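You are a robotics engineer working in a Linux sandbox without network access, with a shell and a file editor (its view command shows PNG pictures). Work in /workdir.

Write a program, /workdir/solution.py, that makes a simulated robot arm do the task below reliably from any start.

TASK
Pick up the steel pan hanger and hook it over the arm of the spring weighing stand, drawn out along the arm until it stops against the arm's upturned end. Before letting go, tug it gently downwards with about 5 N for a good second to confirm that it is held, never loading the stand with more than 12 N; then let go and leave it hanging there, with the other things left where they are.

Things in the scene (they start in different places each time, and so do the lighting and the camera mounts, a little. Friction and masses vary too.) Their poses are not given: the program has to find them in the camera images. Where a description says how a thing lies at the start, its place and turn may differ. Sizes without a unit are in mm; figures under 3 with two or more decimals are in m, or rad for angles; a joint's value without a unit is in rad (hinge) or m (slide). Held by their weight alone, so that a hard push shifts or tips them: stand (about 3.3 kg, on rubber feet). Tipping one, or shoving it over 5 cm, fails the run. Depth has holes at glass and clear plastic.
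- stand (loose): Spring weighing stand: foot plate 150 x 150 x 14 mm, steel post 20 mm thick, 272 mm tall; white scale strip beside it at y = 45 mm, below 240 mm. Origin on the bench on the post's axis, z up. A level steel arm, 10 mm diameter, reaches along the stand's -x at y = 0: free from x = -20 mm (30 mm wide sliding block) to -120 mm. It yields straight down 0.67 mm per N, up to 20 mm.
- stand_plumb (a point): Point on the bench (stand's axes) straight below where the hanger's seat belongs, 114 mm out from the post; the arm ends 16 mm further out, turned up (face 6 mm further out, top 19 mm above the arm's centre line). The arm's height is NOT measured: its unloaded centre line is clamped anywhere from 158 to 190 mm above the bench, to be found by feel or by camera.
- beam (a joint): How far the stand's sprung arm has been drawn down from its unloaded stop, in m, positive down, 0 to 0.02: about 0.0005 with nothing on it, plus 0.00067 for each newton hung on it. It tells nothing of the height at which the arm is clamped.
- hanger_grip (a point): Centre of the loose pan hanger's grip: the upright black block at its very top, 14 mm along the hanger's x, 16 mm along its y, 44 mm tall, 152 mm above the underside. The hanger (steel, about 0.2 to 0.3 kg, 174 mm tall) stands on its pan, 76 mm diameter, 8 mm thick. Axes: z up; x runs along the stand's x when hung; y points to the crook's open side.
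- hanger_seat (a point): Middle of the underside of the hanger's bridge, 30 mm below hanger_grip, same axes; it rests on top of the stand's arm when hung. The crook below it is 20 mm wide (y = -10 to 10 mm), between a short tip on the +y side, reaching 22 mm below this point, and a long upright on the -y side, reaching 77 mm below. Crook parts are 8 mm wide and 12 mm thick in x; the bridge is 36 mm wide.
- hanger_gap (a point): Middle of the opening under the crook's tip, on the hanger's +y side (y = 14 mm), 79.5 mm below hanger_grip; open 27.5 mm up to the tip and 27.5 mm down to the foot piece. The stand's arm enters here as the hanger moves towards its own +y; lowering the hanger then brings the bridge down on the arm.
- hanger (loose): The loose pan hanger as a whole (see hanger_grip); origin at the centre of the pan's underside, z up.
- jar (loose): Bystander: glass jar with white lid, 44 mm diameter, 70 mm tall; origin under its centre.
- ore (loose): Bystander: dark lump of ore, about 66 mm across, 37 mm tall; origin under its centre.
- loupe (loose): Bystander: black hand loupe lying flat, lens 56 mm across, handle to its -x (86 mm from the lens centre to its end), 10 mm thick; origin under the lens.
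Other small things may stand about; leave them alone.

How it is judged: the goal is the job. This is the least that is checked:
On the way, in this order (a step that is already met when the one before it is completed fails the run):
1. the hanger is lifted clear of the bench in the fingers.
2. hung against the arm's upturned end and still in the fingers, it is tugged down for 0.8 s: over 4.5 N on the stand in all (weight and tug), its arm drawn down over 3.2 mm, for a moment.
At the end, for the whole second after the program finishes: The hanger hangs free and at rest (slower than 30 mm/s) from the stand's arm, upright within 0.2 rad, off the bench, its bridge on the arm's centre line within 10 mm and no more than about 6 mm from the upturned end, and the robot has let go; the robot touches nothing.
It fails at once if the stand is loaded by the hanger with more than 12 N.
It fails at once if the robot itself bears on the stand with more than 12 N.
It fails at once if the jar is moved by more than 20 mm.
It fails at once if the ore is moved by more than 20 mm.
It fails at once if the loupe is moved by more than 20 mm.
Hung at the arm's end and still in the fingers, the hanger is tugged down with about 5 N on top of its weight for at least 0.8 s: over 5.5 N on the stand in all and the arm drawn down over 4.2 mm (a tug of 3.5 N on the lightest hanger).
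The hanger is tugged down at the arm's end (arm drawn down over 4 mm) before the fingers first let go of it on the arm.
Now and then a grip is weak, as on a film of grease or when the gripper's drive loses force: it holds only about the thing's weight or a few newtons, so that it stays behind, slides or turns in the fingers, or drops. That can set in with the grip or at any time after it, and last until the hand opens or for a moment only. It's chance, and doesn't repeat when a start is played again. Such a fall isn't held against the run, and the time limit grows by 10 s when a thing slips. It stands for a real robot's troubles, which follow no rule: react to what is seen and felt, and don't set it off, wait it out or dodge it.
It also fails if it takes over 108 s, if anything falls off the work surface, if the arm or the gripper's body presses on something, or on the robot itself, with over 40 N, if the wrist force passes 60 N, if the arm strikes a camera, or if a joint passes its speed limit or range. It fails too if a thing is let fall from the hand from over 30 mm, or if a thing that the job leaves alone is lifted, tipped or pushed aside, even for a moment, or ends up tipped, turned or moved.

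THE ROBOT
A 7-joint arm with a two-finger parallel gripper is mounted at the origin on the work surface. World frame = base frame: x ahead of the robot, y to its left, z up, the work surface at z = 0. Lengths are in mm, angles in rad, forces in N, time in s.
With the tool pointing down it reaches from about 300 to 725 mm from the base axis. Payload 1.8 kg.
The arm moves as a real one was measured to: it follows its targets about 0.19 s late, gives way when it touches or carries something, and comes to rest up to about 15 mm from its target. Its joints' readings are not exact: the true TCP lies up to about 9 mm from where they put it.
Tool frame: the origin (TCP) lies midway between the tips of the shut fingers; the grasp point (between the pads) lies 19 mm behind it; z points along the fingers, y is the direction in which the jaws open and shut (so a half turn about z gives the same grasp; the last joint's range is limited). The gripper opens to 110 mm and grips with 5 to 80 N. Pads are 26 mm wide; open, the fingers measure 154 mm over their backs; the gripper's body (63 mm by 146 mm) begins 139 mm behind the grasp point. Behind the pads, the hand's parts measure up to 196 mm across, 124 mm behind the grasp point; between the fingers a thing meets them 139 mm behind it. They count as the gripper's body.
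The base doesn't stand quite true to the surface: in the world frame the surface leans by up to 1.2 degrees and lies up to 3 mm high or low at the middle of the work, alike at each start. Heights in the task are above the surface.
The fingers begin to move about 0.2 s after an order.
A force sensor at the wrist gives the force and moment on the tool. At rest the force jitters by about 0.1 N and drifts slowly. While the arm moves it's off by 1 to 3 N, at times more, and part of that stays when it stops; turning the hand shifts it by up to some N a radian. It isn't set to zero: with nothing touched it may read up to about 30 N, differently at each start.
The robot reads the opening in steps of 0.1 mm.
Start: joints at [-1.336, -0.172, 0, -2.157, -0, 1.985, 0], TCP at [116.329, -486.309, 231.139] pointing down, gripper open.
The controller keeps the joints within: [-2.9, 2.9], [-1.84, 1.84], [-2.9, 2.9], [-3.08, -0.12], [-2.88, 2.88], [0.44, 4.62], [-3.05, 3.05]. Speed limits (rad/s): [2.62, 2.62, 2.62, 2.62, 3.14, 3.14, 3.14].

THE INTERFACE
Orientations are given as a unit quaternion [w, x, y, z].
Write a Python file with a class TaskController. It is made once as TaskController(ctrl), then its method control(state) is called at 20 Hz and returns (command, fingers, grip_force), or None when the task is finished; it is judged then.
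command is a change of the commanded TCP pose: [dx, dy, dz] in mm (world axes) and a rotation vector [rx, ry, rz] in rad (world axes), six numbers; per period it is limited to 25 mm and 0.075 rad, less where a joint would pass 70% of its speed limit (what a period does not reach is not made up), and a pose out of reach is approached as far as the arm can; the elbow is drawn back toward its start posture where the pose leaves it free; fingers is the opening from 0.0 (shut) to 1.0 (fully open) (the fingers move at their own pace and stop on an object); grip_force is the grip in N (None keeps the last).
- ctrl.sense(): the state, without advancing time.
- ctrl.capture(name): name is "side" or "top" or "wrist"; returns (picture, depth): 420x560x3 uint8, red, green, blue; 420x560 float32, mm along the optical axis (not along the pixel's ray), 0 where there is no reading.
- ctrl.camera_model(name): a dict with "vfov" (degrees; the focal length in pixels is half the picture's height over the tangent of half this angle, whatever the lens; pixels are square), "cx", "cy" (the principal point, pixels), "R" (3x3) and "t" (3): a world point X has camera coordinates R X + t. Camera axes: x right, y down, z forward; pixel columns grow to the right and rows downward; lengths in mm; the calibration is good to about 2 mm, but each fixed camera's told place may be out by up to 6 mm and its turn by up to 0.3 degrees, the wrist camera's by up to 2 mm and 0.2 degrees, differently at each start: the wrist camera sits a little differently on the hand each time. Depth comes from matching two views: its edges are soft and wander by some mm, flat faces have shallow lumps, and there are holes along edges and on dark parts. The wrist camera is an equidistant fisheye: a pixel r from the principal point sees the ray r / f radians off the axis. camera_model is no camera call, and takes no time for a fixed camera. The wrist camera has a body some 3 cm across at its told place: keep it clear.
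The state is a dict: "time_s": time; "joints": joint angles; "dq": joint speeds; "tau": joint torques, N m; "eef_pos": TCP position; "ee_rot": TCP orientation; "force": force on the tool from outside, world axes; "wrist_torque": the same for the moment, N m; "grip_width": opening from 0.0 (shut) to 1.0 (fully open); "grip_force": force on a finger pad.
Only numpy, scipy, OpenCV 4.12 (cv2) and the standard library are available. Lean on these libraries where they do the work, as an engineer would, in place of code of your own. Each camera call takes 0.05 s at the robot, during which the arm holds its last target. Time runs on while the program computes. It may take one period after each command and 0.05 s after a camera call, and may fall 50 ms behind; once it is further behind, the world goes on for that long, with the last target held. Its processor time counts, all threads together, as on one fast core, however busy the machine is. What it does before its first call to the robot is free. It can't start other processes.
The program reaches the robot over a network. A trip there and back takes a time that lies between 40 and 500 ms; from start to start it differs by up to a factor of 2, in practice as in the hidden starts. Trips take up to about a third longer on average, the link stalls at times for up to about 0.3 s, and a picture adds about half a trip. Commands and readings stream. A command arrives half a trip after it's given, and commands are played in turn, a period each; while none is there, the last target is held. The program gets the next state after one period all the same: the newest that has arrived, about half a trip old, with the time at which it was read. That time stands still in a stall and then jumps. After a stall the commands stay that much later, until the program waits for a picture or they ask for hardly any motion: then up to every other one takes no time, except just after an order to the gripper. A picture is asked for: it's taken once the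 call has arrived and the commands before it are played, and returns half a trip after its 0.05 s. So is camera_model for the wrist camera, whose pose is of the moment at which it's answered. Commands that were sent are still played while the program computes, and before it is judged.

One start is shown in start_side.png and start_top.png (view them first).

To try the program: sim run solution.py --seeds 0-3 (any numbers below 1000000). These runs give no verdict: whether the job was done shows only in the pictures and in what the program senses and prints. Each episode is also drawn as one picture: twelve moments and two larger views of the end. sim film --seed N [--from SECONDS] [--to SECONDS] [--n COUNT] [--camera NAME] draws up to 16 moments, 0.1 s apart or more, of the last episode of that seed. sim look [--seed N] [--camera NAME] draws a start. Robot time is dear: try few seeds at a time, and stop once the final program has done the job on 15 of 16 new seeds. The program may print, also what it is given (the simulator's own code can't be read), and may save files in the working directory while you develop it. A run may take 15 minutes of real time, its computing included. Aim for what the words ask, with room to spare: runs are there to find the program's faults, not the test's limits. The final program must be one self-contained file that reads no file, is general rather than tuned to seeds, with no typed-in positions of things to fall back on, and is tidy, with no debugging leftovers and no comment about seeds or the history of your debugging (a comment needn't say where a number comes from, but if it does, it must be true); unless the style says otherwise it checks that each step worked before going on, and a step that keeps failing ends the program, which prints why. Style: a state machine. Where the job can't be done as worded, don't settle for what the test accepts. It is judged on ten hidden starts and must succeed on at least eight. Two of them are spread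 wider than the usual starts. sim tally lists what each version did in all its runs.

View /workdir/start_side.png

View /workdir/start_top.png

```bash
cd /workdir; ls -la; sim --help; sim run --help; sim film --help; sim look --help; nproc; python3 -c "import sys,numpy,scipy,cv2;print(sys.version,numpy.__version__,scipy.__version__)"; python3 -c "import matplotlib"
```

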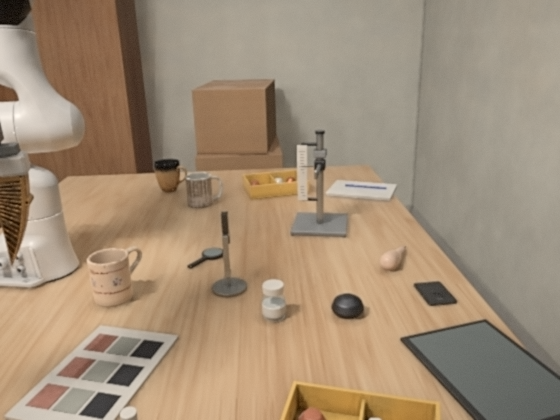

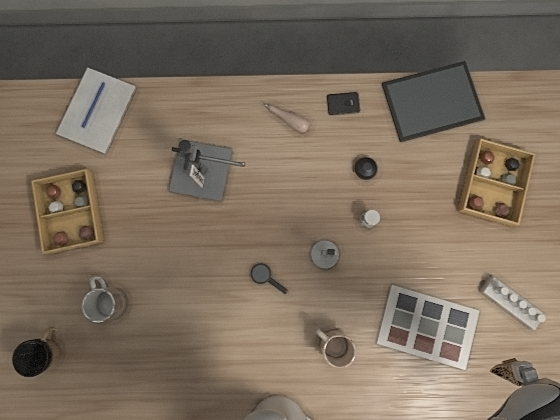

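```text
total 596
drwxr-xr-x  3 agent agent   4096 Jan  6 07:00 .
drwxr-xr-x 23 root  root    4096 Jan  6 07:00 ..
drwxr-xr-x  2 agent agent   4096 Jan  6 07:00 pics
-rw-r--r--  1 agent agent 280829 Jan  1  1970 start_side.png
-rw-r--r--  1 agent agent 311744 Jan  1  1970 start_top.png
usage: sim [-h] {run,look,film,tally} ...

positional arguments:
  {run,look,film,tally}

options:
  -h, --help            show this help message and exit
usage: sim run [-h] [--seeds SEEDS] [--film] program

positional arguments:
  program

options:
  -h, --help     show this help message and exit
  --seeds SEEDS
  --film
usage: sim film [-h] [--seed SEED] [--from START] [--to STOP] [--n N]
                [--camera CAMERA]

options:
  -h, --help       show this help message and exit
  --seed SEED
  --from START
  --to STOP
  --n N
  --camera CAMERA
usage: sim look [-h] [--seed SEED] [--camera CAMERA]

options:
  -h, --help       show this help message and exit
  --seed SEED
  --camera CAMERA
4
3.13.15 (main, Aug  5 2026, 12:25:43) [GCC 15.3.0] 2.3.5 1.16.1
Traceback (most recent call last):
  File "<string>", line 1, in <module>
    import matplotlib
ModuleNotFoundError: No module named 'matplotlib'
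```

```bash
cd /workdir; for s in 1 2 3 4 5 6; do sim look --seed $s --camera top; done; sim look --seed 1 --camera wrist; ls pics; sim tally
```

```text
picture: /workdir/pics/look_1.png
picture: /workdir/pics/look_2.png
picture: /workdir/pics/look_3.png
picture: /workdir/pics/look_4.png
picture: /workdir/pics/look_5.png
picture: /workdir/pics/look_6.png
picture: /workdir/pics/look_7.png
look_1.png
look_2.png
look_3.png
look_4.png
look_5.png
look_6.png
look_7.png
no runs yet
```

```bash
cd /workdir; python3 -c "
import cv2,numpy as np
I=[cv2.imread(f'pics/look_{i}.png') for i in range(1,8)]
print([i.shape for i in I])
cv2.imwrite('m.png',np.vstack([np.hstack(I[:3]),np.hstack(I[3:6])]))"
```

View /workdir/m.png

View /workdir/pics/look_7.png

```text
[(420, 560, 3), (420, 560, 3), (420, 560, 3), (420, 560, 3), (420, 560, 3), (420, 560, 3), (420, 560, 3)]
```

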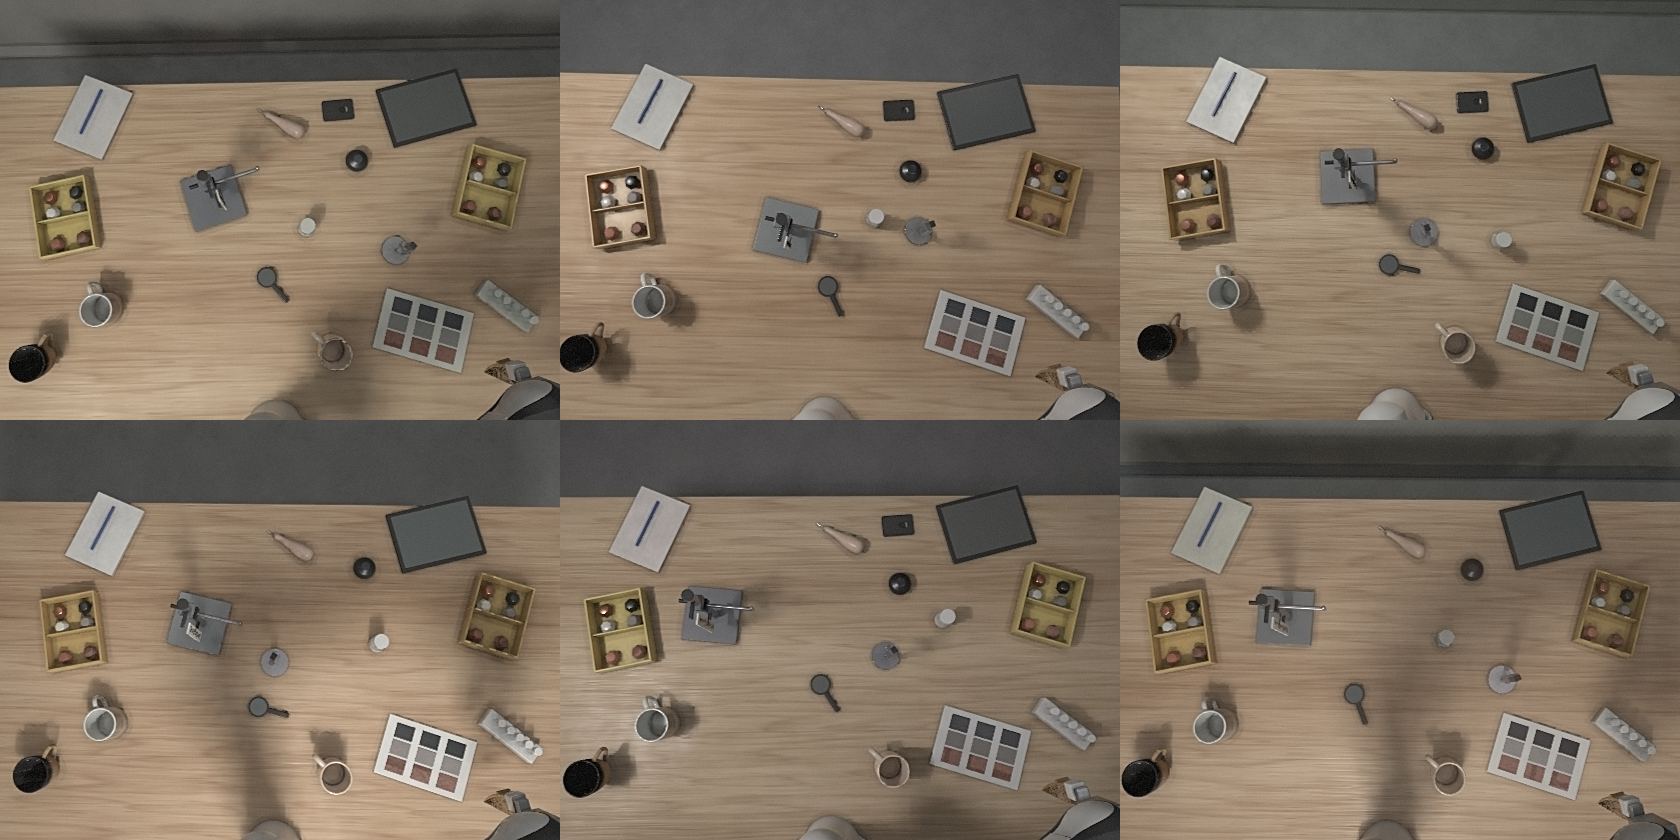

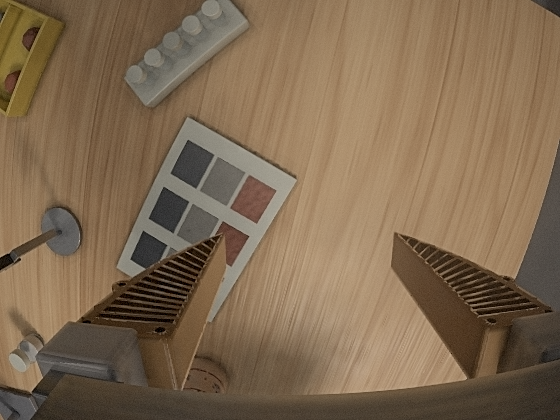

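```bash
cd /workdir; mkdir -p data; cat > probe.py <<'E'
import numpy as np, pickle, time, os
class TaskController:
    def __init__(s,ctrl):
        s.c=ctrl
    def control(s,st):
        d={'st':st}
        for n in ['top','side','wrist']:
            d[n]=(s.c.capture(n),s.c.camera_model(n)); print(n,s.c.sense()['time_s'],d[n][1])
        print(st)
        k=len([f for f in os.listdir('/workdir/data') if f.startswith('p')])
        pickle.dump(d,open(f'/workdir/data/p{k}_{int(d["top"][1]["t"][0]*10)}.pkl','wb'))
        return None
E
sim run probe.py --seeds 0-3; ls data
```

```text
seed 0: ran (2.6 s)
  peaks (forces smoothed over 0.04 s; joint_speed as a share of its limit): {'wrist_N': 0.06, 'joint_speed': 0.0}
  printed:
    top 0.25 {'vfov': 48.431324393380905, 'cx': 276.19996587062064, 'cy': 207.37977113912558, 'R': array([[-0.00731573, -0.99996258, -0.00461623],
           [-0.98880874,  0.00792187, -0.14897825],
           [ 0.14900924,  0.00347468, -0.9888297 ]]), 't': array([ -17.19407387,  569.96338483, 1188.41141228])}
    side 0.6167 {'vfov': 45.50122517522826, 'cx': 281.6873447974884, 'cy': 203.7026172167124, 'R': array([[ 0.9988824 , -0.04543467,  0.01302497],
           [-0.00205847, -0.31713193, -0.9483792 ],
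           [ 0.04721993,  0.94729247, -0.31687103]]), 't': array([-561.40472719,  119.78792706, 1176.31417585])}
    wrist 1.1833 {'vfov': 60.21916188083607, 'cx': 282.5748255117984, 'cy': 212.62033387984167, 'R': array([[-9.72570548e-01, -2.32606396e-01,  8.91054224e-04],
           [-2.25960913e-01,  9.45679921e-01,  2.33733079e-01],
           [-5.52104611e-02,  2.27120565e-01, -9.72300393e-01]]), 't': array([ 18.90357955, 456.85268028, 575.9403034 ])}
    {'time_s': 0.0, 'joints': array([-1.33600274e+00, -1.72602434e-01,  2.76001408e-04, -2.15582617e+00,
            3.94224455e-08,  1.98525572e+00,  1.91547319e-05]), 'dq': array([-0.00257048, -0.0013407 , -0.00224181, -0.00056694,  0.0012639 ,
            0.00340448,  0.00096864]), 'tau': array([-1.82550614e-01, -2.66079129e+01, -3.55184073e-01,  2.49169161e+01,
            7.54148025e-01,  2.58152906e+00,  5.92465858e-03]), 'eef_pos': array([ 116.58386838, -486.81508669,  232.01525327]), 'ee_rot': array([ 6.47802302e-04,  7.85139097e-01, -6.19318631e-01,  7.83040014e-04]), 'force': array([  5.76749126,  11.19020026, -18.75028808]), 'wrist_torque': array([ 0.37595855, -0.0045694 ,  0.11118945]), 'grip_force': 0.0, 'grip_width': 0.9995294117647058}
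seed 1: ran (2.66 s)
  peaks (forces smoothed over 0.04 s; joint_speed as a share of its limit): {'wrist_N': 0.06, 'joint_speed': 0.0}
  printed:
    top 0.2583 {'vfov': 48.431324393380905, 'cx': 276.19996587062064, 'cy': 207.37977113912558, 'R': array([[-0.02027397, -0.999752  , -0.00921485],
           [-0.98742199,  0.02146773, -0.15664273],
           [ 0.1568017 ,  0.00592317, -0.98761234]]), 't': array([   3.54917169,  564.37135998, 1208.20491594])}
    side 0.6333 {'vfov': 45.50122517522826, 'cx': 281.6873447974884, 'cy': 203.7026172167124, 'R': array([[ 0.99818292, -0.05591212, -0.0224654 ],
           [-0.03972508, -0.33028657, -0.94304438],
           [ 0.04530759,  0.94222323, -0.33190752]]), 't': array([-553.06079354,  141.17466523, 1170.60347653])}
    wrist 1.2583 {'vfov': 60.21916188083607, 'cx': 282.5748255117984, 'cy': 212.62033387984167, 'R': array([[-9.72570572e-01, -2.32606295e-01,  8.91175242e-04],
           [-2.25960795e-01,  9.45679983e-01,  2.33732942e-01],
           [-5.52105203e-02,  2.27120411e-01, -9.72300425e-01]]), 't': array([ 18.90411296, 456.85272973, 575.94066888])}
    {'time_s': 0.0, 'joints': array([-1.33599034e+00, -1.72591067e-01,  2.58704273e-04, -2.15583851e+00,
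            3.54312748e-06,  1.98528853e+00, -5.36077308e-06]), 'dq': array([-0.00219883, -0.00039684,  0.0026071 ,  0.00163173,  0.00158292,
            0.00147532,  0.00169677]), 'tau': array([-1.81637742e-01, -2.66011203e+01, -3.51918603e-01,  2.49250020e+01,
            7.60198821e-01,  2.58413791e+00,  5.81830411e-03]), 'eef_pos': array([ 116.58403474, -486.82019622,  232.0066271 ]), 'ee_rot': array([ 6.48203105e-04,  7.85144812e-01, -6.19311378e-01,  7.88515279e-04]), 'force': array([  1.69543765, -10.59302238,  -4.83299388]), 'wrist_torque': array([ 0.0261796 , -0.02033663,  0.03893445]), 'grip_force': 0.0, 'grip_width': 0.9995294117647058}
seed 2: ran (2.47 s)
  peaks (forces smoothed over 0.04 s; joint_speed as a share of its limit): {'wrist_N': 0.06, 'joint_speed': 0.0}
  printed:
    top 0.225 {'vfov': 48.431324393380905, 'cx': 276.19996587062064, 'cy': 207.37977113912558, 'R': array([[ 0.01194928, -0.99971392,  0.02071943],
           [-0.98823797, -0.0149663 , -0.15218976],
           [ 0.15245632, -0.01865717, -0.98813409]]), 't': array([ -30.52597171,  570.81470253, 1215.62374337])}
    side 0.5333 {'vfov': 45.50122517522826, 'cx': 281.6873447974884, 'cy': 203.7026172167124, 'R': array([[ 0.99816623, -0.05847962,  0.01563053],
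           [-0.00605804, -0.35342885, -0.93544179],
           [ 0.06022856,  0.93363172, -0.35313501]]), 't': array([-572.39352409,  116.94479545, 1169.83072857])}
    wrist 1.075 {'vfov': 60.21916188083607, 'cx': 282.5748255117984, 'cy': 212.62033387984167, 'R': array([[-9.72570566e-01, -2.32606320e-01,  8.91100288e-04],
           [-2.25960842e-01,  9.45679992e-01,  2.33732863e-01],
           [-5.52104369e-02,  2.27120349e-01, -9.72300445e-01]]), 't': array([ 18.90570875, 456.85215113, 575.94054641])}
    {'time_s': 0.0, 'joints': array([-1.33597364e+00, -1.72590643e-01,  2.66681404e-04, -2.15582732e+00,
           -9.95107726e-06,  1.98529848e+00,  2.90510768e-06]), 'dq': array([ 0.00155536,  0.0006172 ,  0.00138613, -0.0024198 ,  0.00126918,
            0.00017851,  0.00091114]), 'tau': array([-1.82673156e-01, -2.66073552e+01, -3.62070740e-01,  2.49168420e+01,
            7.56008941e-01,  2.58199006e+00, -1.42265474e-03]), 'eef_pos': array([ 116.5940431 , -486.82622393,  232.0125964 ]), 'ee_rot': array([ 6.59993388e-04,  7.85151526e-01, -6.19302848e-01,  7.92407496e-04]), 'force': array([ -0.43028094,  -4.09820009, -16.07105167]), 'wrist_torque': array([ 0.06802478, -0.2454665 ,  0.05959212]), 'grip_force': 0.0, 'grip_width': 0.9995294117647058}
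seed 3: ran (2.47 s)
  peaks (forces smoothed over 0.04 s; joint_speed as a share of its limit): {'wrist_N': 0.06, 'joint_speed': 0.0}
  printed:
    top 0.2333 {'vfov': 48.431324393380905, 'cx': 276.19996587062064, 'cy': 207.37977113912558, 'R': array([[ 0.02331133, -0.99963364, -0.01375354],
           [-0.99211634, -0.02143721, -0.12347315],
           [ 0.12313307,  0.01652344, -0.9922526 ]]), 't': array([  -6.73973517,  548.74704588, 1229.20385968])}
    side 0.5667 {'vfov': 45.50122517522826, 'cx': 281.6873447974884, 'cy': 203.7026172167124, 'R': array([[ 0.99854215, -0.05221361,  0.01368636],
           [-0.00369224, -0.31903392, -0.94773611],
           [ 0.05385114,  0.94630391, -0.3187616 ]]), 't': array([-547.36719199,  126.46391669, 1151.58443537])}
    wrist 1.075 {'vfov': 60.21916188083607, 'cx': 282.5748255117984, 'cy': 212.62033387984167, 'R': array([[-9.72570551e-01, -2.32606384e-01,  8.91031575e-04],
           [-2.25960912e-01,  9.45679942e-01,  2.33732995e-01],
           [-5.52104176e-02,  2.27120490e-01, -9.72300413e-01]]), 't': array([ 18.9043227 , 456.85257733, 575.94059794])}
    {'time_s': 0.0, 'joints': array([-1.33598567e+00, -1.72592875e-01,  2.54293326e-04, -2.15582873e+00,
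            2.02362969e-05,  1.98528199e+00,  6.81613758e-06]), 'dq': array([ 2.28717910e-04,  1.11879992e-03, -6.38517416e-04, -1.82804864e-03,
            3.78628207e-05, -2.00024612e-03,  5.79708263e-04]), 'tau': array([-1.75776857e-01, -2.66044545e+01, -3.58524378e-01,  2.49106386e+01,
            7.55832344e-01,  2.58593268e+00,  7.23595698e-03]), 'eef_pos': array([ 116.58934909, -486.82106046,  232.01158342]), 'ee_rot': array([ 6.43464253e-04,  7.85139061e-01, -6.19318664e-01,  7.95470568e-04]), 'force': array([ 5.25905817, -0.06024109,  0.41476851]), 'wrist_torque': array([-0.00622547, -0.07094547,  0.0379036 ]), 'grip_force': 0.0, 'grip_width': 0.9995294117647058}
4 run
p0_-67.pkl
p1_35.pkl
p2_-305.pkl
p3_-171.pkl
```

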